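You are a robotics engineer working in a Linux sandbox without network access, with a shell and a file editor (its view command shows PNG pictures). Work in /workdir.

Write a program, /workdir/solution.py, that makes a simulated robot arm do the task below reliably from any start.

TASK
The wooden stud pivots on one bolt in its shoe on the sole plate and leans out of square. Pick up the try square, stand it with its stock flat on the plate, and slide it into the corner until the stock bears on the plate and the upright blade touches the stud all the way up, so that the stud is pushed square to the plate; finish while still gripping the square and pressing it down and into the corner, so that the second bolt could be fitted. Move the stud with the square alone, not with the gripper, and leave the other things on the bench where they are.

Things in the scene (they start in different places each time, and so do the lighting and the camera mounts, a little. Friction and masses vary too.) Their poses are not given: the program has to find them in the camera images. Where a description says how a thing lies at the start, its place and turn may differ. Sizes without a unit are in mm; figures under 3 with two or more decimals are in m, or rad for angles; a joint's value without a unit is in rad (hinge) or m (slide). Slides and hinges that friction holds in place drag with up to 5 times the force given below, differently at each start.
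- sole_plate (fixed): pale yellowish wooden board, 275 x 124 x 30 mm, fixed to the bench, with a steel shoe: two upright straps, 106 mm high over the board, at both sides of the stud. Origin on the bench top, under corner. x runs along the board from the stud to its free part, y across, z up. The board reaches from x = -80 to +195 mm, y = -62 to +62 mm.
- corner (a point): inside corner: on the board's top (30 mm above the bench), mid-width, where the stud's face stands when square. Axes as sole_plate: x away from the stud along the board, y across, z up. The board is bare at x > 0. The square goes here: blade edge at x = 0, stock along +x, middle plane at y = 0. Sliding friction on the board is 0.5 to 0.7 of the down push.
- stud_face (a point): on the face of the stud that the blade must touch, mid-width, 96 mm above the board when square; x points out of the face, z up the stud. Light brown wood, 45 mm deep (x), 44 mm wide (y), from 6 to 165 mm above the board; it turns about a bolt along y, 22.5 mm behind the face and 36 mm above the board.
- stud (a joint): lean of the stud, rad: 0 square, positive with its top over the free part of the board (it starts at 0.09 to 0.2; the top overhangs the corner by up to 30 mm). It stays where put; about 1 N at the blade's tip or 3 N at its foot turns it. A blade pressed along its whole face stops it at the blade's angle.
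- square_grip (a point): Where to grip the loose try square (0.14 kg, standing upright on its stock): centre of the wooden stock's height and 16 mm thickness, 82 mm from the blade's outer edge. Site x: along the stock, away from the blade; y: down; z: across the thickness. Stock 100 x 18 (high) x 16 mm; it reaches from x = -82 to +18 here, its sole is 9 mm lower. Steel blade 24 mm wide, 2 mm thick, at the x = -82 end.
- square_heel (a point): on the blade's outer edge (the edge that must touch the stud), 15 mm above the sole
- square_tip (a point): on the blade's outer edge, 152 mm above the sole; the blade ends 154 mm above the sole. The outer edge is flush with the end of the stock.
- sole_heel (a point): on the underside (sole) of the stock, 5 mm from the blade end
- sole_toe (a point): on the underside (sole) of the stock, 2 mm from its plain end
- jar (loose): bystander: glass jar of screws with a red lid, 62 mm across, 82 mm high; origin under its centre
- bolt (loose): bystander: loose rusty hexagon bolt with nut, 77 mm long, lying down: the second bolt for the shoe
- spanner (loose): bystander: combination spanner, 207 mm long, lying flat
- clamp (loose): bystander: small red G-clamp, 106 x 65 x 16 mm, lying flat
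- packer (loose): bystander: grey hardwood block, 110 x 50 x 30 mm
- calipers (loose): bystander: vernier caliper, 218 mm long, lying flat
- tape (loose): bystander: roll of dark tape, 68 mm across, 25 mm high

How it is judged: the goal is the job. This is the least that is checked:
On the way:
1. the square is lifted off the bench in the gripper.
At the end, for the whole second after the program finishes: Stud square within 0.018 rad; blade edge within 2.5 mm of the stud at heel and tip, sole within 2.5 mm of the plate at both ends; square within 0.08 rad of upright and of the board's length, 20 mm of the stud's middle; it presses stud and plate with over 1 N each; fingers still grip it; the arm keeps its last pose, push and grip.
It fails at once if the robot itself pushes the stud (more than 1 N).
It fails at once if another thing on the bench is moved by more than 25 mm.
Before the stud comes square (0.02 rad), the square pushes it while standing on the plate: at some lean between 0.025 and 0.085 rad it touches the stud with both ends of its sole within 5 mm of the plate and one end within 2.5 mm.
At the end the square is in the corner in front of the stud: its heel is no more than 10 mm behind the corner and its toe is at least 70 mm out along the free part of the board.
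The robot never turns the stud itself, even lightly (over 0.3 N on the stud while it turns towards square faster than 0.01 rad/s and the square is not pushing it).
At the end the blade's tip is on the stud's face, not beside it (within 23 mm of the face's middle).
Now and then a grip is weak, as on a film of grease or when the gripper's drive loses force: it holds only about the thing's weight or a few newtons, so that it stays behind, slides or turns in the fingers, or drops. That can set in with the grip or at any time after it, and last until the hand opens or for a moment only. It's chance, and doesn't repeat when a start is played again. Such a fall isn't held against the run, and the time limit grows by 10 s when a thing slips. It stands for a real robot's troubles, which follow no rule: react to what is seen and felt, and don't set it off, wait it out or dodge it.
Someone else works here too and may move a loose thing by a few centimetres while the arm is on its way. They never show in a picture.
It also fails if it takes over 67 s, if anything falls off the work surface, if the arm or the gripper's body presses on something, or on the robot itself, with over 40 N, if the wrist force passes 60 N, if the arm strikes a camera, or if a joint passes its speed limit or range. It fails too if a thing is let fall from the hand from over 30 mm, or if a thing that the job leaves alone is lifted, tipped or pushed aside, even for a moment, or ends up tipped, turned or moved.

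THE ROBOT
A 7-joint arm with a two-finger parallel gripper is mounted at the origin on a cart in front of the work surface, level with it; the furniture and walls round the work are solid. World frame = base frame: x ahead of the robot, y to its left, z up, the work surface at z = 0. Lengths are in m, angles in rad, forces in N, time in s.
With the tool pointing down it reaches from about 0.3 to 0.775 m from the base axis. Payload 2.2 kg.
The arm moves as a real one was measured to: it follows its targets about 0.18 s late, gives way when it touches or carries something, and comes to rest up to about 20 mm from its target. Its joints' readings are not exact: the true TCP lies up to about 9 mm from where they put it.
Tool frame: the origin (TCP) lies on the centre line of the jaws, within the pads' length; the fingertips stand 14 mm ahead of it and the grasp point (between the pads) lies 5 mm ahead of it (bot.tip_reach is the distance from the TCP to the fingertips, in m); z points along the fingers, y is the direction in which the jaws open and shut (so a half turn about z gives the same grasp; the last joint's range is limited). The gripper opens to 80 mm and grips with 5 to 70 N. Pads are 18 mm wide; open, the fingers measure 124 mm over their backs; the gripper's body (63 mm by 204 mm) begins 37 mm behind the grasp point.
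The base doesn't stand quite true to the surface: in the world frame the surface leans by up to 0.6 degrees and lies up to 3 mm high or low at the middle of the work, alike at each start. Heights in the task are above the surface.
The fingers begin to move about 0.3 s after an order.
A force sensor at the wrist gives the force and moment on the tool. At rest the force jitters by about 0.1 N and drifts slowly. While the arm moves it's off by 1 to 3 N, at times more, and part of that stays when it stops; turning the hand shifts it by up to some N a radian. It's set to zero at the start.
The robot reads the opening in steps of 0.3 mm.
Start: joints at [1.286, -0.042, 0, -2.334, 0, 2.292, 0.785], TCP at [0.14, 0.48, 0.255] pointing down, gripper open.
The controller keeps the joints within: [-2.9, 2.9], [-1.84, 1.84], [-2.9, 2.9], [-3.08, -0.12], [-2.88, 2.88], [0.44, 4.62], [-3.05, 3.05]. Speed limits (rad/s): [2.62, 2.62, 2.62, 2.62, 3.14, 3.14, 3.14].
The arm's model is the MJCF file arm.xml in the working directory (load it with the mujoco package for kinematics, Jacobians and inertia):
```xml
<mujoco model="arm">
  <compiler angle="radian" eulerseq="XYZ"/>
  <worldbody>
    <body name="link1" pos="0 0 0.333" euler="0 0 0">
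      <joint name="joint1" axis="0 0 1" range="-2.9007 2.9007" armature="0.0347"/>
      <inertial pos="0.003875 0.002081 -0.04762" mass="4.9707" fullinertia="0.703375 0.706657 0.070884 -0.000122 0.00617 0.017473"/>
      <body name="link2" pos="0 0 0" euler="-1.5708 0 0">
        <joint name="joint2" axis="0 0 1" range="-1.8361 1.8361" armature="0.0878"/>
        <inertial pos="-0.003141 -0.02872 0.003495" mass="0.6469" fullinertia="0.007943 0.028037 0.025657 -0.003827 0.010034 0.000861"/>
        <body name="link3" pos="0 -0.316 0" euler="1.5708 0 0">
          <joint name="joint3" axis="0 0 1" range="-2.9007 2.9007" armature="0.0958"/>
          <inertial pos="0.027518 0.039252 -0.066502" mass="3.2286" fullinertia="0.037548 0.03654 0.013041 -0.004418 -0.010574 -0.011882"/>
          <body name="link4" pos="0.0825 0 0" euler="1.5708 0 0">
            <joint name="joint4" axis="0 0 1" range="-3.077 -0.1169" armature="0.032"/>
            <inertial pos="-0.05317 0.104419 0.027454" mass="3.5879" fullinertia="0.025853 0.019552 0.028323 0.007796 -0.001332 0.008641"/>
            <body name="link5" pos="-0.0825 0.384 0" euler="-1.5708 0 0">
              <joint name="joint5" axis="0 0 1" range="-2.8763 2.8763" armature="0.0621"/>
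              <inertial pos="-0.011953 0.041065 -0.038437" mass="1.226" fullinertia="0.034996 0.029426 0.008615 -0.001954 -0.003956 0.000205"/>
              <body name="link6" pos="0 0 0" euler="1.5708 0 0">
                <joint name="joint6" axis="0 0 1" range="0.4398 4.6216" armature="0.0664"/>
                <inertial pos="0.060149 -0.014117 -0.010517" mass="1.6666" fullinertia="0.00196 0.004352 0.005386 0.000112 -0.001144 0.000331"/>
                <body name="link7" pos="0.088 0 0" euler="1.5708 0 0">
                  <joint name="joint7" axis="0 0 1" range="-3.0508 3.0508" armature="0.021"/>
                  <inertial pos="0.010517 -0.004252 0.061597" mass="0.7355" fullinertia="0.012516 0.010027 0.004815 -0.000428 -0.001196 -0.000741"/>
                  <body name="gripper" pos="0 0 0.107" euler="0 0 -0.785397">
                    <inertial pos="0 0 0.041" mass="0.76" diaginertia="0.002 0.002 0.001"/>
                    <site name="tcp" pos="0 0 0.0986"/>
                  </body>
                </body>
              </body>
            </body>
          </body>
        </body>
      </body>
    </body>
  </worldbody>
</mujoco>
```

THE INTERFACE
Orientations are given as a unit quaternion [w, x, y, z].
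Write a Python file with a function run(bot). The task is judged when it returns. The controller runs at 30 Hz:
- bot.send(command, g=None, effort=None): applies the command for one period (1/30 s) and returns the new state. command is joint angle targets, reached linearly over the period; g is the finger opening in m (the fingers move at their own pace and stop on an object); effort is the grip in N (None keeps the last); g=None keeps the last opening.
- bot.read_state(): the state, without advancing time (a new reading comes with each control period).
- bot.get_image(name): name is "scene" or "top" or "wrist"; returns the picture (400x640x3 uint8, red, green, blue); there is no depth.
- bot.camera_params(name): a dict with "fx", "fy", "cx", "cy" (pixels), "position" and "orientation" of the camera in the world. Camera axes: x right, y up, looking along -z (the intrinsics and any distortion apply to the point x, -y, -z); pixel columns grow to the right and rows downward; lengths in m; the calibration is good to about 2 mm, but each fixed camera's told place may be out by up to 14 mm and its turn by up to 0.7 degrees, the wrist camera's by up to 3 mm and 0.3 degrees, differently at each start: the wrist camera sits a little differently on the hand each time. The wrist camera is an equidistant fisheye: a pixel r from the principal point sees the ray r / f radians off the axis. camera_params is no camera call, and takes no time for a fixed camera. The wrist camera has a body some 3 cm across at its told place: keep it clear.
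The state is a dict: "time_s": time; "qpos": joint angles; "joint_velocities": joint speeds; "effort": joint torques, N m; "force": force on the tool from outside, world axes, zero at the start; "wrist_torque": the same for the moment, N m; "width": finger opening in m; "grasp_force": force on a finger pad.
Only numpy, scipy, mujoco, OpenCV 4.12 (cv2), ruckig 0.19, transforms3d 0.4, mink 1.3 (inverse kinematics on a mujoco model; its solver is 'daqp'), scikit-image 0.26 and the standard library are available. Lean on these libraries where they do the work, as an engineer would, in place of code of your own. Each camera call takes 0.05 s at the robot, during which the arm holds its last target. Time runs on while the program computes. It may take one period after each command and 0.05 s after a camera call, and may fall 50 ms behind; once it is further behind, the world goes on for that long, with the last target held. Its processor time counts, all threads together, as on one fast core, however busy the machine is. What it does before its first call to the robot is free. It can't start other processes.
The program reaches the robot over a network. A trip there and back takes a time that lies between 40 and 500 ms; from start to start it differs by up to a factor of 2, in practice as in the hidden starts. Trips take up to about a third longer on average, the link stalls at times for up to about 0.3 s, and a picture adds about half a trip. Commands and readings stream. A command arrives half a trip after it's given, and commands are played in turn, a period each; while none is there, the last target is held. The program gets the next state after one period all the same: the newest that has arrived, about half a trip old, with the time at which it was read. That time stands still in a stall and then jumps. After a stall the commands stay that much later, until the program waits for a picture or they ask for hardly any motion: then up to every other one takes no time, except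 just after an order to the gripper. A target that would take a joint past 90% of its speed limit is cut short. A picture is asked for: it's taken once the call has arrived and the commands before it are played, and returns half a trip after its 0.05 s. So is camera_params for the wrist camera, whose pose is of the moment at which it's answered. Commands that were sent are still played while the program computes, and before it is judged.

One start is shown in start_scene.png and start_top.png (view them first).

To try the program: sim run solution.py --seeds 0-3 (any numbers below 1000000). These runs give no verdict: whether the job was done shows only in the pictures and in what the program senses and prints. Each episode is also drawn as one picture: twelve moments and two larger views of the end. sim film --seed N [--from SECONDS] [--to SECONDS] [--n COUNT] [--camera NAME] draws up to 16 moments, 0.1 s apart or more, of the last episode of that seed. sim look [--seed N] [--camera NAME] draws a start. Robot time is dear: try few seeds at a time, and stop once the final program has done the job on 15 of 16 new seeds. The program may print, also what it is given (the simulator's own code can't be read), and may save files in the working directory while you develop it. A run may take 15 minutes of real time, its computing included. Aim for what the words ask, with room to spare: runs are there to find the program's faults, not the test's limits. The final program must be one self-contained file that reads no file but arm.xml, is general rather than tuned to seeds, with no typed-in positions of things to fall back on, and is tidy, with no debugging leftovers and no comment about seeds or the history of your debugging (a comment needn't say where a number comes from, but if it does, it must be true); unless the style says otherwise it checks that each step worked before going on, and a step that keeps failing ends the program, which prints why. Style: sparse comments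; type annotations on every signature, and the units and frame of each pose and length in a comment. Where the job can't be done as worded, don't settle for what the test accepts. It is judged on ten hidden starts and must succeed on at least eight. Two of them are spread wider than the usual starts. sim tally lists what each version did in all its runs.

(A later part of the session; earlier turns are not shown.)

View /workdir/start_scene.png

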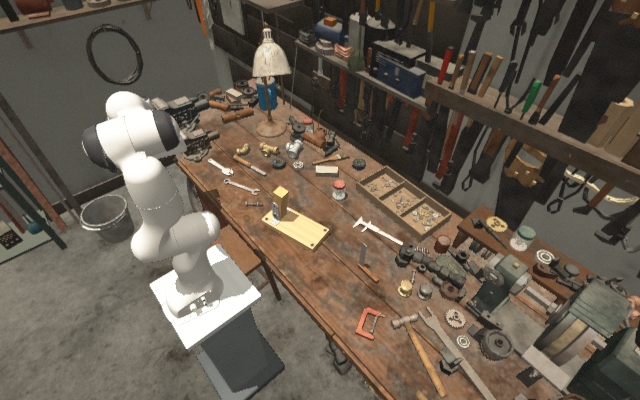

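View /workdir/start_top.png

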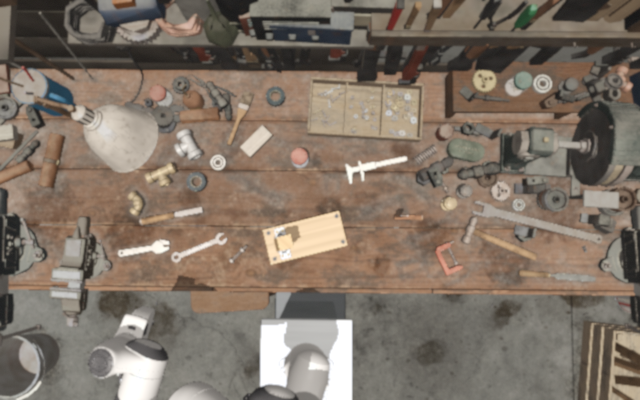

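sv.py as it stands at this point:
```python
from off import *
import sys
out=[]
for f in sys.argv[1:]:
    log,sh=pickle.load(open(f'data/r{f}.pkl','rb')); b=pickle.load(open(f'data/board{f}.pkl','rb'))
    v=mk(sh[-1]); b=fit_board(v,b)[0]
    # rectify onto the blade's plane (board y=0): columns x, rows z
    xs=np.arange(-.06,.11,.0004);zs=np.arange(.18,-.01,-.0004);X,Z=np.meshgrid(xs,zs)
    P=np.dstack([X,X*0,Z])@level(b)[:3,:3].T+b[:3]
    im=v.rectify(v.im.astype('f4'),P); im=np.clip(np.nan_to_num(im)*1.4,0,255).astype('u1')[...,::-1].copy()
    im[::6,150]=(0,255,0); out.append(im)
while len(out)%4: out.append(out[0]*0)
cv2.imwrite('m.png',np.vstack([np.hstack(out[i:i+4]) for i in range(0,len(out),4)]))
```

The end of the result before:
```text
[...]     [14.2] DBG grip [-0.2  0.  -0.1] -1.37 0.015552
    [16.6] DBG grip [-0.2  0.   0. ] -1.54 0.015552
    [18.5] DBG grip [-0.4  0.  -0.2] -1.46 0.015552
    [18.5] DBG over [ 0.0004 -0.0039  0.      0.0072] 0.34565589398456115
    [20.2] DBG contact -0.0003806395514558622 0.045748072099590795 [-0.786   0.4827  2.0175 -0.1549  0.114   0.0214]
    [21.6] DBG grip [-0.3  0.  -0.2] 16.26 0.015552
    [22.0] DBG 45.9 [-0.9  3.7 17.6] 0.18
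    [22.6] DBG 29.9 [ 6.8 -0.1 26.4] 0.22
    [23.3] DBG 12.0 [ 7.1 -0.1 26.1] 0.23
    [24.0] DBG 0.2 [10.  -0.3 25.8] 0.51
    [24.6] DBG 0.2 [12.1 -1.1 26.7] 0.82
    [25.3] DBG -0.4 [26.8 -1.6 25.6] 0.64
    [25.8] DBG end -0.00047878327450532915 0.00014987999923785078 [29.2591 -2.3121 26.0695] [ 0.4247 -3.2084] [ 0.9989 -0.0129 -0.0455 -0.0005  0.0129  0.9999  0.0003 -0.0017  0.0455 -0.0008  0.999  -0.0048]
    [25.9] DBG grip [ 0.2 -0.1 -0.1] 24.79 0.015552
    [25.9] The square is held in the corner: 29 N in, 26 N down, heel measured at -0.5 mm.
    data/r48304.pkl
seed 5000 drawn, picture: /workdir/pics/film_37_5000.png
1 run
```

```bash
cd /workdir && sim run solution.py --seeds 5008-5015 2>&1 | tail -80
```

```bash
cd /workdir && python sv.py 48304; ls; cat solution.py
```

```text
seed 5008: ran (29.12 s, 0.44 s of it while the program computed)
  peaks (forces smoothed over 0.04 s; joint_speed as a share of its limit): {'wrist_N': 37.28, 'joint_speed': 0.7}
  printed:
    The square is held in the corner: 28 N in, 25 N down, heel measured at -2.4 mm.
seed 5009: ran (37.83 s, 1.35 s of it while the program computed)
  peaks (forces smoothed over 0.04 s; joint_speed as a share of its limit): {'wrist_N': 37.13, 'joint_speed': 0.56}; upsets: ['try_square was moved 29 mm at 5.2 s']
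  printed:
    Attempt 1 failed: the stock is not between the fingers.
    The square is held in the corner: 29 N in, 25 N down, heel measured at -2.8 mm.
seed 5010: ran (34.7 s, 0.57 s of it while the program computed)
  peaks (forces smoothed over 0.04 s; joint_speed as a share of its limit): {'wrist_N': 37.72, 'joint_speed': 0.6}; upsets: ['try_square was moved 34 mm at 3.6 s']
  printed:
    Attempt 1 failed: the square has slipped in the fingers.
    The square is held in the corner: 29 N in, 25 N down, heel measured at -3.8 mm.
seed 5011: ran (25.6 s, 0.47 s of it while the program computed)
  peaks (forces smoothed over 0.04 s; joint_speed as a share of its limit): {'wrist_N': 37.37, 'joint_speed': 0.61}
  printed:
    The square is held in the corner: 29 N in, 25 N down, heel measured at -2.2 mm.
seed 5012: ran (25.57 s, 0.47 s of it while the program computed)
  peaks (forces smoothed over 0.04 s; joint_speed as a share of its limit): {'wrist_N': 38.4, 'joint_speed': 0.58}
  printed:
    The square is held in the corner: 30 N in, 25 N down, heel measured at -1.4 mm.
seed 5013: ran (26.17 s, 0.43 s of it while the program computed)
  peaks (forces smoothed over 0.04 s; joint_speed as a share of its limit): {'wrist_N': 37.5, 'joint_speed': 0.83}; upsets: ['try_square was moved 25 mm at 3.9 s']
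  printed:
    The square is held in the corner: 29 N in, 25 N down, heel measured at -2.9 mm.
seed 5014: ran (27.86 s, 0.47 s of it while the program computed)
  peaks (forces smoothed over 0.04 s; joint_speed as a share of its limit): {'wrist_N': 37.33, 'joint_speed': 0.66}
  printed:
    The square is held in the corner: 29 N in, 25 N down, heel measured at -3.2 mm.
seed 5015: ran (26.23 s, 0.53 s of it while the program computed)
  peaks (forces smoothed over 0.04 s; joint_speed as a share of its limit): {'wrist_N': 37.14, 'joint_speed': 0.59}; upsets: ['try_square was moved 31 mm at 3.8 s']
  printed:
    The square is held in the corner: 28 N in, 25 N down, heel measured at -4.5 mm.
seed 5008 drawn, picture: /workdir/pics/film_45_5008.png
seed 5009 drawn, picture: /workdir/pics/film_45_5009.png
seed 5010 drawn, picture: /workdir/pics/film_45_5010.png
seed 5011 drawn, picture: /workdir/pics/film_45_5011.png
seed 5012 drawn, picture: /workdir/pics/film_45_5012.png
seed 5013 drawn, picture: /workdir/pics/film_45_5013.png
seed 5014 drawn, picture: /workdir/pics/film_45_5014.png
seed 5015 drawn, picture: /workdir/pics/film_45_5015.png
8 run
```

```text
an.py
arm.py
arm.xml
core.py
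data
dev.py
gf.py
inj.py
lg.py
m.png
m0.png
m1.png
m2.png
modes.py
off.py
pics
probe.py
sh.py
side.py
solution.py
start_scene.png
start_top.png
sv.py
t.py
t2.py
task.py
wrap.py
"""Square a leaning stud with a try square.

Lengths are in m, angles in rad, forces in N, moments in N m. A pose is a 4x4 matrix that maps
its own frame into the world (robot base) frame, unless a comment names another frame.
A place is (x, y, z, yaw) of a level frame in the world.
Square frame: origin at the sole's blade end, x along the stock to the toe, z up the blade.
Board frame: origin at the corner, x along the free part of the board, z up.
"""
import contextlib
import itertools
from collections import deque
from typing import Any, Callable

import cv2
import mujoco
import numpy as np
from scipy.spatial.transform import Rotation

Array = np.ndarray
DT = 1 / 30

# Boxes: lower and upper corner, m, in the frame of their object.
STOCK = np.array([[0, -0.008, 0], [0.100, 0.008, 0.018]])
BLADE = np.array([[0, -0.001, 0.018], [0.024, 0.001, 0.154]])
FALLEN_STOCK = np.array([[0, -0.009, 0], [0.100, 0.009, 0.016]])  # level frame under the stock's blade end
FALLEN_BLADE = np.array([[0, 0.009, 0.003], [0.024, 0.145, 0.005]])
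BOARD = np.array([[-0.080, -0.062, -0.030], [0.195, 0.062, 0]])
PALM = np.array([[-0.016, -0.102, -0.045], [0.016, 0.102, -0.032]])  # tool frame
BOARD_TOP = 0.030  # m above the bench
JAR_RADIUS, JAR_HEIGHT = 0.031, 0.082  # m
GRIP_X = 0.079  # m along the stock

# The arm's impedance (SI units) and friction, as they show in its joint torques.
JOINT_K = np.diag([40.0, 30, 50, 25, 35, 25, 10])
JOINT_D = np.diag([4.0, 6, 5, 5, 3, 2, 1])
FLANGE_K = np.diag([400.0] * 3 + [15.0] * 3)
FLANGE_D = np.diag([37.0] * 3 + [2.0] * 3)
FRICTION = np.array([0.5, 1.1, 0.5, 1.0, 0.4, 0.52, 0.48])  # N m
SAG = 2.7  # N, weight at the flange that the controller does not hold up
LEAN = 0.05  # rad, the wrist leans away from the blade until the final push
Q_MIN = np.array([-2.85, -1.8, -2.85, -3.05, -2.83, 0.5, -2.97])
Q_MAX = np.array([2.85, 1.8, 2.85, -0.17, 2.83, 4.55, 2.97])


class StepFailed(Exception):
    """A step did not work; the message says why."""


class Blocked(StepFailed):
    """A free move met something; wrench is what was felt (world axes)."""

    def __init__(self, wrench: Array) -> None:
        super().__init__("the hand met something on its way")
        self.wrench = wrench


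def pose(xyz: Any = (0, 0, 0), rotvec: Any = (0, 0, 0)) -> Array:
    """Pose from a position (m) and a rotation vector (rad)."""
    out = np.eye(4)
    out[:3, :3] = Rotation.from_rotvec(rotvec).as_matrix()
    out[:3, 3] = xyz
    return out


def level(place: Array) -> Array:
    """Pose of a level frame from its place: (x, y, z, yaw) in the world."""
    return pose(place[:3], (0, 0, place[3]))


def shifted(place: Array, dx: float = 0, dy: float = 0, dz: float = 0) -> Array:
    """A place moved along its own axes, m."""
    return np.r_[level(place)[:3] @ (dx, dy, dz, 1), place[3]]


def wrap(angle: float, centre: float = 0.0) -> float:
    return (angle - centre + np.pi) % (2 * np.pi) - np.pi + centre


def distance_to_path(point: Array, start: Array, end: Array) -> float:
    """Level distance from a point to a straight path, m."""
    path, offset = (end - start)[:2], point[:2] - start[:2]
    return float(np.linalg.norm(offset - path * np.clip(offset @ path / (path @ path + 1e-9), 0, 1)))


def ease(u: float) -> float:
    u = min(max(u, 0.0), 1.0)
    return u**3 * (10 - 15 * u + 6 * u * u)


# ---------------------------------------------------------------- vision

class View:
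    """A picture with its camera's pose (x right, y down, z ahead) and shadow-free colour maps."""

    def __init__(self, image: Array, params: dict, camera: Array, fisheye: bool) -> None:
        self.camera, self.fisheye = camera, fisheye
        self.focal = np.float32([params["fx"], params["fy"]])
        self.centre = np.float32([params["cx"], params["cy"]])
        self.rgb = cv2.GaussianBlur(image.astype(np.float32), (0, 0), 1.0)
        red, green, blue = cv2.split(np.log(self.rgb + 1))
        self.warm = red - 0.5 * (green + blue)
        self.yellow = 2 * green - red - blue

    def hide(self, boxes: list[Array], frame: Array) -> None:
        """Blank out the pixels that show boxes (m) given in the frame with this pose."""
        height, width = self.warm.shape
        grid = np.stack(np.meshgrid(np.arange(1.5, width, 4), np.arange(1.5, height, 4)), -1)
        off = (grid - self.centre) / self.focal
        angle = np.linalg.norm(off, axis=-1, keepdims=True)
        camera = np.linalg.inv(frame) @ self.camera
        rays = np.dstack([off * np.sinc(angle / np.pi), np.cos(angle)]) @ camera[:3, :3].T
        hit = np.zeros(rays.shape[:2], np.uint8)
        for box in boxes:
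            near, far = (box[0] - camera[:3, 3]) / rays, (box[1] - camera[:3, 3]) / rays
            entry = np.minimum(near, far).max(-1)
            hit |= (entry > 0) & (entry < np.maximum(near, far).min(-1))
        hidden = cv2.resize(hit, (width, height), interpolation=cv2.INTER_NEAREST) > 0
        self.warm[hidden] = self.yellow[hidden] = np.nan

    def pixels(self, points: Array) -> Array:
        """Pixels of points given in the camera frame, m."""
        if self.fisheye:
            radius = np.hypot(points[..., 0], points[..., 1]) + 1e-9
            scale = np.arctan2(radius, points[..., 2]) / radius
        else:
            scale = 1 / points[..., 2]
        return (points[..., :2] * scale[..., None] * self.focal + self.centre).astype(np.float32)

    def sample(self, channel: Array, points: Array) -> Array:
        """Values at a 2-D array of points (camera frame, m); NaN where not seen."""
        return cv2.remap(channel, self.pixels(points), None, cv2.INTER_LINEAR,
                         borderMode=cv2.BORDER_CONSTANT, borderValue=np.nan)

    def rectify(self, channel: Array, points: Array) -> Array:
        """Values at a 2-D array of world points, m."""
        return self.sample(channel, (points - self.camera[:3, 3]) @ self.camera[:3, :3])


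def plane_grid(centre: Any, half: Any, z: float, step: float) -> Array:
    """World points (m) on a level rectangle; columns run along x, rows along y."""
    xs, ys = (np.arange(c - h, c + h, step) for c, h in zip(centre, half))
    return np.dstack([*np.meshgrid(xs, ys), np.full((len(ys), len(xs)), z)])


def find_bars(chart: Array, grid: Array, box: Array, count: int) -> list[Array]:
    """Places of the box, both ways round, at the bars that best stand out from both flanks."""
    step = grid[0, 1, 0] - grid[0, 0, 0]
    length, width = (int((box[1, k] - box[0, k]) / step) - 1 | 1 for k in (0, 1))
    flank = min(width, 7)
    gap = (width + flank) // 2 + 2
    rows, cols = chart.shape
    side = int(np.hypot(rows, cols))
    unseen = np.isnan(chart)
    chart = np.nan_to_num(chart, nan=float(np.nanmedian(chart)))
    best, best_yaw = np.full(chart.shape, -np.inf), np.zeros(chart.shape)
    for yaw in np.arange(0, np.pi, np.pi / 30):
        turn = cv2.getRotationMatrix2D((cols / 2, rows / 2), np.degrees(yaw), 1)
        turn[:, 2] += (side - cols) / 2, (side - rows) / 2
        turned = cv2.warpAffine(chart, turn, (side, side), borderMode=cv2.BORDER_REPLICATE)
        half = (length // 3) | 1
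        beside = cv2.blur(turned, (half, flank))
        rise = cv2.blur(turned, (half, width)) - np.maximum(np.roll(beside, gap, 0), np.roll(beside, -gap, 0))
        thirds = np.array([np.roll(rise, k * half, 1) for k in (-1, 0, 1)])
        score = cv2.warpAffine(thirds.mean(0) + thirds.min(0), turn, (cols, rows),
                               flags=cv2.INTER_LINEAR | cv2.WARP_INVERSE_MAP)
        best_yaw[score > best] = yaw
        best = np.maximum(best, score)
    best[unseen] = -np.inf
    places = []
    for _ in range(count):
        row, col = np.unravel_index(best.argmax(), best.shape)
        for yaw in best_yaw[row, col], best_yaw[row, col] - np.pi:
            places.append(shifted(np.r_[grid[row, col], yaw], -box[:, 0].mean(), 0, -box[1, 2]))
        cv2.circle(best, (int(col), int(row)), length // 4, -np.inf, -1)
    return places


def edge_samples(box: Array, spacing: float) -> tuple[Array, Array, Array]:
    """Points along a box's edges (m), the edges' directions, and the sums of their faces' normals."""
    points, directions, corners = [], [], []
    for axis in range(3):
        count = round((box[1, axis] - box[0, axis]) / spacing)
        for signs, k in itertools.product(itertools.product((-1, 1), repeat=2), range(count)):
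            corner = np.insert(signs, axis, 0)
            point = box.mean(0) + corner * (box[1] - box[0]) / 2
            point[axis] = box[0, axis] + (k + 0.5) / count * (box[1, axis] - box[0, axis])
            points.append(point)
            directions.append(np.eye(3)[axis])
            corners.append(corner)
    return np.float32(points), np.float32(directions), np.float32(corners)


class Outline:
    """Scores poses of a box by the colour step across its silhouette."""

    def __init__(self, box: Array, spacing: float, channel: str, step: float,
                 keep: Callable[[Array], Any] = lambda points: slice(None)) -> None:
        self.middle, self.channel, self.step = np.float32(box.mean(0)), channel, step
        samples = edge_samples(box, spacing)
        self.points, self.directions, self.corners = (part[keep(samples[0])] for part in samples)

    def contrast(self, view: View, poses: Array, blur: float) -> tuple[Array, Array]:
        """Per pose, the summed contrast (each -1..1) blur pixels to either side, and the samples seen."""
        to_camera = (np.linalg.inv(view.camera) @ poses).astype(np.float32)
        turn, origin = to_camera[:, :3, :3], to_camera[:, None, :3, 3]
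        rays = self.points + origin @ turn
        facing = np.sign(rays * self.corners).sum(-1)
        which, sample = np.nonzero(facing == 0)
        rays = rays[which, sample]
        normal = np.cross(self.directions[sample], rays)
        normal /= np.linalg.norm(normal, axis=-1, keepdims=True) + 1e-9
        depth = ((self.points[sample] - self.middle) * normal).sum(-1, keepdims=True)
        reach = np.linalg.norm(rays, axis=-1, keepdims=True) * blur / view.focal[0]
        normal *= np.sign(depth)
        pairs = np.stack([rays - normal * np.minimum(reach, abs(depth)), rays + normal * reach], 1)
        pairs = pairs @ turn[which].transpose(0, 2, 1)
        channel = getattr(view, self.channel)
        values = np.vstack([view.sample(channel, pairs[k:k + 30000]) for k in range(0, len(pairs), 30000)])
        rise = (values[:, 0] - values[:, 1]) / self.step
        seen = np.isfinite(rise)
        rise = rise[seen] / (1 + abs(rise[seen]))
        return np.bincount(which[seen], rise, len(poses)), np.bincount(which[seen], None, len(poses))


def square_outlines(side: int) -> list[Outline]:
    """Stock and blade, standing (side 0) or fallen with the blade towards +y (side 1) or -y (side -1)."""
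    stock, blade = (FALLEN_STOCK, np.sort(FALLEN_BLADE * (1, side, 1), 0)) if side else (STOCK, BLADE)
    return [Outline(stock, 0.006, "warm", 0.08), Outline(blade, 0.012, "warm", -0.15)]


SQUARE_OUTLINES = {side: square_outlines(side) for side in (0, 1, -1)}
# Close up: the stock's +y side, its toe, and its -y side, which a closed finger hides.
TOE_OUTLINES = [Outline(STOCK, 0.0015, "warm", 0.25, lambda p: (p[:, 0] > 0.03) & (p[:, 1] > 0.0079)),
                Outline(STOCK, 0.001, "warm", 0.25, lambda p: p[:, 0] > 0.0999),
                Outline(STOCK, 0.0015, "warm", 0.25, lambda p: (p[:, 0] > 0.03) & (p[:, 1] < -0.0079))]
# Both ends of an edge (square frame, m) and its outward direction.
HELD_EDGES = [((0.052, 0.008, 0.018), (0.066, 0.008, 0.018), (0, 1, 0)),
              ((0.084, 0.008, 0.018), (0.096, 0.008, 0.018), (0, 1, 0)),
              ((0.1, -0.005, 0), (0.1, 0.005, 0), (1, 0, 0))]
BOARD_OUTLINES = [Outline(BOARD, 0.010, "yellow", 0.08)]


def match(outlines: list[Outline], view: View, poses: Array, blur: float) -> Array:
    """Mean silhouette contrast, -1..1, per outline and pose; unseen stretches count a little against."""
    scores = []
    for outline in outlines:
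        total, seen = outline.contrast(view, poses, blur)
        scores.append(total / (seen + 8))
    return np.array(scores)


def levels(places: Array) -> Array:
    """Poses of many places (x, y, z, yaw)."""
    out = np.tile(np.eye(4), (len(places), 1, 1))
    out[:, :3, :3] = Rotation.from_euler("z", places[:, 3:]).as_matrix()
    out[:, :3, 3] = places[:, :3]
    return out


def climb(outlines: list[Outline], view: View, places: Array, size: float, blur: float,
          rounds: int, free_z: bool = False) -> tuple[Array, Array]:
    """Hill-climb each place in steps of size (m); returns places and scores, best first."""
    pivot, lever = outlines[0].middle[0], outlines[0].points[:, 0].max() / 2
    moves = size * np.array(list(itertools.product(
        (0, -1, 1), (0, -1, 1), (0, -1, 1) if free_z else (0,), (0, -1 / lever, 1 / lever))))
    moves[:, 1] -= moves[:, 3] * pivot
    places = np.array(places)
    for _ in range(rounds):
        steps = (levels(places)[:, None, :3, :3] @ moves[:, :3, None])[..., 0]
        tries = places[:, None] + np.dstack([steps, np.tile(moves[:, 3], (len(places), 1))])
        scores = match(outlines, view, levels(tries.reshape(-1, 4)), blur).mean(0).reshape(len(places), -1)
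        pick = scores.argmax(1)
        places = tries[np.arange(len(places)), pick]
        if not pick.any():
            break
    order = np.argsort(-scores.max(1))
    return places[order], scores.max(1)[order]


def find_square(view: View, centre: Any, half: Any, z: float, count: int, side: int = 0) -> tuple[Array, float]:
    """Place and score of the square, searched on a world rectangle of a surface at z, m."""
    outlines = SQUARE_OUTLINES[side]
    grid = plane_grid(centre, half, z + STOCK[1, 2], 0.003)
    chart = view.rectify(view.warm, grid)
    places = find_bars(np.maximum(chart, np.nanmedian(chart)), grid, STOCK, count)
    pixel = (view.camera[2, 3] - z) / view.focal[0]  # m
    places, _ = climb(outlines, view, places, 0.003, 0.004 / pixel, 6)
    places, _ = climb(outlines, view, places[:6], 0.0015, 0.002 / pixel + 0.5, 5)
    places, _ = climb(outlines, view, places[:3], 0.0007, 2.0, 8, free_z=True)
    scores = np.sqrt(np.maximum(match(outlines, view, levels(places), 2.0), 0).prod(0))
    return np.r_[places[scores.argmax(), :2], z, places[scores.argmax(), 3]], float(scores.max())


def track_stock(view: View, square: Array, outlines: list[Outline]) -> tuple[Array, float]:
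    """Place and score of a square near a known place, from its toe half alone."""
    tries = np.array([shifted(square, dx, dy) for dx in np.arange(-0.016, 0.017, 0.002)
                      for dy in np.arange(-0.012, 0.013, 0.002)])
    merit = match(outlines, view, levels(tries), 5.0).mean(0) - 2 * np.linalg.norm(tries - square, axis=1)
< truncated lines 326-642 >
...e
            seen[3] = wrap(seen[3], self.arm.place[3])
            if np.linalg.norm((seen - square)[:2]) < 0.025 and abs(seen[3] - self.arm.place[3]) < 0.3:
                return seen
            square = seen
        return None

    def search(self, view: View) -> Array:
        """Look over the bench, from this view on, until the hand hovers above the square; returns its place."""
        for k, lookout in enumerate([None, *LOOKOUTS]):
            if lookout is not None:
                self.rise(HOVER + BOARD_TOP)
                self.arm.move(lookout, speed=0.35, g=0.08)
                view = self.arm.look()
            sides = (0,) if self.held is None else (0, 1, -1)
            found = [(*find_square(view, *REACH, self.bench_z, 16, side), side) for side in sides]
            if self.held is not None:
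                found.append((*find_square(view, shifted(self.board, 0.1)[:2], (0.11, 0.11), self.board[2], 3), 0))
            square, score, side = max(found, key=lambda f: f[1])
            if score > 0.31 - 0.015 * k and 0.28 < np.hypot(*shifted(square, GRIP_X)[:2]) < 0.79:
                square = self.hover_over(self.stand_up(square, side) if side else square)
                if square is not None:
                    return square
        raise LookupError("the try square was not found standing, or lying flat on the bench")

    def stand_up(self, fallen: Array, side: int) -> Array:
        """Pinch a fallen square's blade and swing it up about the stock's edge; returns its standing place."""
        arm, tips, radius = self.arm, self.bot.tip_reach, 0.130  # radius: m from the sole to the pinch

        def over_blade(place: Array, along: float, up: float) -> Array:
            """The hand above the blade's centre line: along from the sole's edge and up from the bench, m."""
            return shifted(place, BLADE[:, 0].mean(), side * (along - FALLEN_STOCK[1, 1]), up) + (0, 0, 0, turn)

        turn = wrap(2 * fallen[3] + np.pi, 2 * middle_yaw(fallen)) / 2 - fallen[3]  # jaws along the stock
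        self.rise(HOVER)
        arm.move(over_blade(fallen, radius, HOVER), over_blade(fallen, radius, 0.15), speed=0.35, g=OPENING)
        seen, score = find_square(arm.look(), shifted(fallen, 0.05)[:2], (0.1, 0.1), self.bench_z, 3, side)
        if score < 0.25 or abs(wrap(seen[3] - fallen[3])) > 0.3:
            raise StepFailed("the fallen square is not where it was seen")
        seen[3] = wrap(seen[3], fallen[3])
        arm.move(over_blade(seen, radius, 0.03), speed=0.15)
        if not arm.touch(self.bench_z + 0.005):
            raise StepFailed("the bench was not felt beside the blade")
        arm.yield_to(np.r_[arm.place[:2], arm.reached()[2], arm.place[3]])
        seen[2] = arm.place[2] - tips
        arm.hold(1.0, g=0.0, effort=20.0)
        if abs(arm.state["width"] - BLADE[1, 0]) > 0.003:
            raise StepFailed("the blade is not between the fingers")
        # The blade first pivots in a loose grip; the wrist then turns with it for the rest of the way.
        facing = -side * np.sin(turn)  # +1 if the hand's x axis points at the stock
        for u in map(ease, np.linspace(0, 1, 105)):
            angle, reach = 1.63 * u, radius - 0.004 * u
            arm.lean = LEAN + facing * 0.5 * ease(2 * u - 1)
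            place = over_blade(seen, reach * np.cos(angle), reach * np.sin(angle))
            arm.step(shifted(place, tips * np.sin(arm.lean - LEAN), 0, tips * np.cos(arm.lean - LEAN)), effort=5.0)
        arm.rest()
        arm.hold(0.8, g=OPENING)
        arm.move(np.r_[arm.place[:2], HOVER, arm.place[3]], speed=0.15)
        return shifted(np.r_[seen[:2], self.bench_z, seen[3]], dy=-side * (FALLEN_STOCK[1, 1] + STOCK[1, 1]))

    def sight(self, square: Array) -> Array:
        """The place of the sole under the grip, for the square seen from close above."""
        seen, score = track_stock(self.arm.look(hide_fingers=False), square, TOE_OUTLINES)
        if score < 0.08:
            raise StepFailed("the square is not where it was seen")
        return np.r_[shifted(seen, GRIP_X)[:3], square[3]]

    def descend(self, square: Array) -> Array:
        """Bring the open fingers from hovering to just above the stock; returns sight()'s place."""
        try:
            self.arm.move(shifted(square, GRIP_X + 0.02, self.sidestep, 0.07), speed=0.13)
            grip = self.sight(square)
            self.arm.move(shifted(grip, 0, self.sidestep, 0.036), speed=0.1)
            return grip
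        except Blocked as blocked:
            force, moment = blocked.wrench.reshape(2, 3) @ level(square)[:3, :3]
            side = np.sign(moment[0] - (SENSOR_LEVER + PALM[1, 2]) * force[1])  # end of the body that struck
            self.sidestep = float(np.clip(self.sidestep - 0.008 * side, -0.012, 0.012))
            raise

    def feel_surface(self, grip: Array) -> Array:
        """Touch down with the fingertips astride the stock; returns the place with the height felt."""
        arm = self.arm
        if not arm.touch(grip[2] - 0.002):
            raise StepFailed("no surface was felt beside the square")
        error = arm.reached()[2] - self.bot.tip_reach - grip[2]
        if error > 0.015:
            raise StepFailed("a fingertip landed on something")
        if self.held is None:
            self.bench_z += error
            self.board[2] = self.bench_z + BOARD_TOP
        return shifted(grip, dz=error)

    def grasp(self, grip: Array) -> None:
        """Grip the stock with the fingertips just off the surface, and note how it sits in the hand."""
        arm = self.arm
        grip = self.feel_surface(grip)
        arm.move(shifted(grip, 0, self.sidestep, self.grip_z))
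        goal = shifted(self.sight(shifted(grip, -GRIP_X)), 0, self.sidestep, self.grip_z)
        if np.linalg.norm((goal - arm.reached())[:2]) > 0.003:
            arm.move(goal)
        arm.settle(0.0015)
        arm.hold(0.6, g=0.0, effort=GRIP)
        for _ in range(30):
            if arm.state["grasp_force"] > 0.8 * GRIP:
                break
            arm.hold(DT)
        self.clear_spot, self.sidestep = arm.place, 0.0
        self.check_fingers()
        view, hand = arm.look(hide_fingers=False), arm.reached()
        square, _ = track_stock(view, shifted(np.r_[hand[:2], grip[2], hand[3]], -GRIP_X), TOE_OUTLINES[:2])
        self.held = np.linalg.solve(arm.hand(), level(square))
        self.edges = held_edges(view, level(square))
        if not np.isfinite(self.edges).all():
            raise StepFailed("the stock is not seen between the fingers")

    def check_fingers(self) -> None:
        if not 0.014 < self.arm.state["width"] < 0.017:
            raise StepFailed("the stock is not between the fingers")
        if self.arm.state["grasp_force"] < 0.3 * GRIP:
            raise StepFailed("the grip is weak")

    def check_grip(self) -> View:
        """Make sure that the square sits in the fingers as it was gripped; returns the picture used."""
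        self.check_fingers()
        view = self.arm.look(hide_fingers=False)
        shift = held_edges(view, self.arm.hand() @ self.held, self.edges) - self.edges
        if (np.abs(shift) > SLIP_LIMITS).any():
            raise StepFailed("the square has slipped in the fingers")
        return view

    def turning_spot(self, start: Array, goal: Array) -> Array:
        """A hand place on the way, off the board and clear of the jar, where the square is turned into line."""
        def cost(spot: Array) -> float:
            total = np.linalg.norm((spot - start)[:2]) + 1.3 * np.linalg.norm((spot - goal)[:2])
            for jar in self.jars:
                gaps = (distance_to_path(jar, start, spot) - 0.11, distance_to_path(jar, spot, goal) - 0.06,
                        distance_to_path(jar, shifted(spot, -GRIP_X), shifted(goal, -GRIP_X)) - 0.04)
                total += 20 * sum(max(JAR_RADIUS - gap, 0) for gap in gaps)
            return float(total)

        spots = [shifted(goal, dx, dy) for dx in np.arange(0, 0.23, 0.025) for dy in np.arange(-0.2, 0.21, 0.025)]
        return min((s for s in spots if self.off_board(s) > 0.092 and 0.33 < np.hypot(*s[:2]) < 0.74), key=cost)

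    def carry(self) -> None:
        """Lift the square and bring it, upright and in line, just above the board in front of the stud."""
        arm = self.arm
        on_board = self.off_board(arm.place) == 0
        arm.load = WEIGHT
        arm.move(shifted(arm.place, 0.008, 0, 0.014) if on_board else shifted(arm.place, dz=0.022), speed=0.08)
        self.check_grip()
        goal = shifted(self.board, RUN_UP + GRIP_X, 0, self.grip_z + 0.016)
        yaws = within_turn(goal)[3] + np.array([0, -2 * np.pi, 2 * np.pi])
        goal[3] = min(yaws[abs(yaws - middle_yaw(goal)) < 3.4], key=lambda yaw: abs(yaw - arm.place[3]))
        if not on_board:
            lifted = np.r_[arm.place[:2], goal[2], arm.place[3]]
            spot = self.turning_spot(lifted, goal)
            arm.move(lifted, np.r_[spot[:3], lifted[3]], spot, speed=0.22)
            self.clear_spot = spot
            self.check_grip()
        arm.move(goal, speed=0.2)
        self.clear_spot = goal
        board, score = fit_board(self.check_grip(), self.board)
        if score > 0.2 and np.linalg.norm((board - self.board)[:2]) < 0.02:
            self.board = board
        goal = np.r_[shifted(self.board, RUN_UP + GRIP_X)[:2], goal[2], wrap(self.board[3], goal[3])]
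        if np.linalg.norm((goal - arm.reached()) * (1, 1, 0, 0.15)) > 0.003:
            arm.move(goal)

    def heel_x(self) -> float:
        """Distance of the square's heel from the corner along the board, m."""
        return float(np.linalg.solve(level(self.board), self.arm.hand() @ self.held)[0, 3])

    def press(self, place: Array, inward: float, down: float) -> None:
        """One period towards a place while pushing towards the stud and down, N."""
        self.push = np.r_[level(place)[:3, :3] @ (-inward, 0, -down), 0, 0, 0]
        self.arm.step(place, self.push)

    def stand_on_board(self) -> None:
        """Lower the square until it touches, then press its sole flat."""
        arm = self.arm
        resting_z = self.board[2] + self.grip_z
        if not arm.touch(resting_z - 0.008):
            raise StepFailed("the board was not felt under the square")
        start, sink = arm.place, min(arm.reached()[2], resting_z) - arm.place[2]
        for t in np.arange(0, 1.2, DT):
            self.press(shifted(start, dz=sink * ease(t / 0.7)), 0, PRESS_DOWN * ease(t / 0.7))
        self.check_grip()

    def slide_home(self, unloaded: Array) -> None:
        """Slide into the corner and stay pressed there; unloaded is the wrench felt with the square in the air."""
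        arm = self.arm
        start, start_z, travel = arm.place, arm.reached()[2], self.heel_x()
        extra, steady = np.zeros(2), 0  # integral terms of the two pushes, N
        for t in np.arange(0, 7, DT):
            force, moment = (arm.wrench() - unloaded).reshape(2, 3) @ level(start)[:3, :3]
            against_friction = 0.45 * PRESS_DOWN * ease(t / 0.5)
            wanted = np.array([against_friction + ease((t - 2.6) / 1.0) * (PRESS_IN - against_friction), PRESS_DOWN])
            lack = wanted - force[[0, 2]]
            extra = np.clip(extra + 1.3 * DT * lack * (t > 3.6, t > 0.5), -8, 8)
            # Rolling the wrist forward keeps the heel down while the stud resists the blade's tip.
            arm.lean = LEAN * (1 - ease((t - 0.5) / 3.0))
            self.press(shifted(start, -travel * ease(t / 2.8)), *(wanted + extra))
            if arm.reached()[2] < start_z - 0.003 or self.heel_x() < -0.013:
                raise StepFailed("the fingers slid on the stock")
            still = t > 3.8 and abs(lack).max() < 3 and abs(arm.state["joint_velocities"]).max() < 0.01
            steady = steady + 1 if still else 0
            if steady >= 10:
                break
        self.check_grip()
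        if self.heel_x() > 0.002:
            raise StepFailed("the square stopped short of the corner")
        if abs(lack).max() > 10 or not -0.6 < moment[1] + SENSOR_LEVER * force[0] < 1.6:
            raise StepFailed("the square does not bear evenly in the corner")
        print(f"The square is held in the corner: {force[0]:.0f} N in, {force[2]:.0f} N down, "
              f"heel measured at {self.heel_x() * 1000:+.1f} mm.")

    def square_stud(self) -> None:
        """Set down and slide home; on failure, ease off the pushes first."""
        unloaded = self.arm.wrench()
        self.push = np.zeros(6)
        try:
            self.stand_on_board()
            self.slide_home(unloaded)
        except StepFailed:
            self.arm.yield_to(self.arm.reached(), self.push)
            self.clear_spot = self.arm.place
            raise

    def stand_down(self) -> None:
        """Put the gripped square on the surface below, with a loose grip that lets it come upright."""
        arm = self.arm
        with contextlib.suppress(Blocked):
            if np.linalg.norm(self.clear_spot[:2] - arm.place[:2]) > 0.01:
                arm.move(np.r_[self.clear_spot[:2], arm.place[2], self.clear_spot[3]], speed=0.12)
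        resting_z = self.surface_z(arm.place) + self.grip_z
        if arm.reached()[2] > resting_z + 0.003:
            arm.touch(resting_z + 0.01, speed=0.035)
            arm.hold(0.4, effort=5.0)
            with contextlib.suppress(Blocked):
                arm.move(np.r_[arm.place[:2], resting_z - 0.002, arm.place[3]], speed=0.06)

    def recover(self) -> Array:
        """Let go of the square and come down on it afresh; returns sight()'s place."""
        arm = self.arm
        was_held = 0.014 < arm.state["width"] < 0.017
        if 0.001 < arm.state["width"] < 0.035:
            self.stand_down()
        arm.load = 0.0
        arm.hold(0.8, g=OPENING)
        square = shifted(np.r_[arm.place[:2], self.surface_z(arm.place), arm.place[3]], -GRIP_X)
        if was_held:
            with contextlib.suppress(StepFailed):
                arm.move(shifted(square, GRIP_X, 0, 0.03))
                grip = self.sight(square)
                arm.move(shifted(grip, dz=0.025))
                return grip
        square = self.hover_over(square)
        return self.descend(self.search(arm.look()) if square is None else square)

    def do(self) -> None:
        view = self.find_board()
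        for attempt in range(6):
            try:
                self.grasp(self.recover() if attempt else self.descend(self.search(view)))
                self.carry()
                self.square_stud()
                return
            except StepFailed as failure:
                print(f"Attempt {attempt + 1} failed: {failure}.")
        raise StepFailed("six attempts failed")


def run(bot: Any) -> None:
    try:
        Job(bot).do()
    except (StepFailed, LookupError) as failure:
        print(f"Giving up: {failure}.")
```

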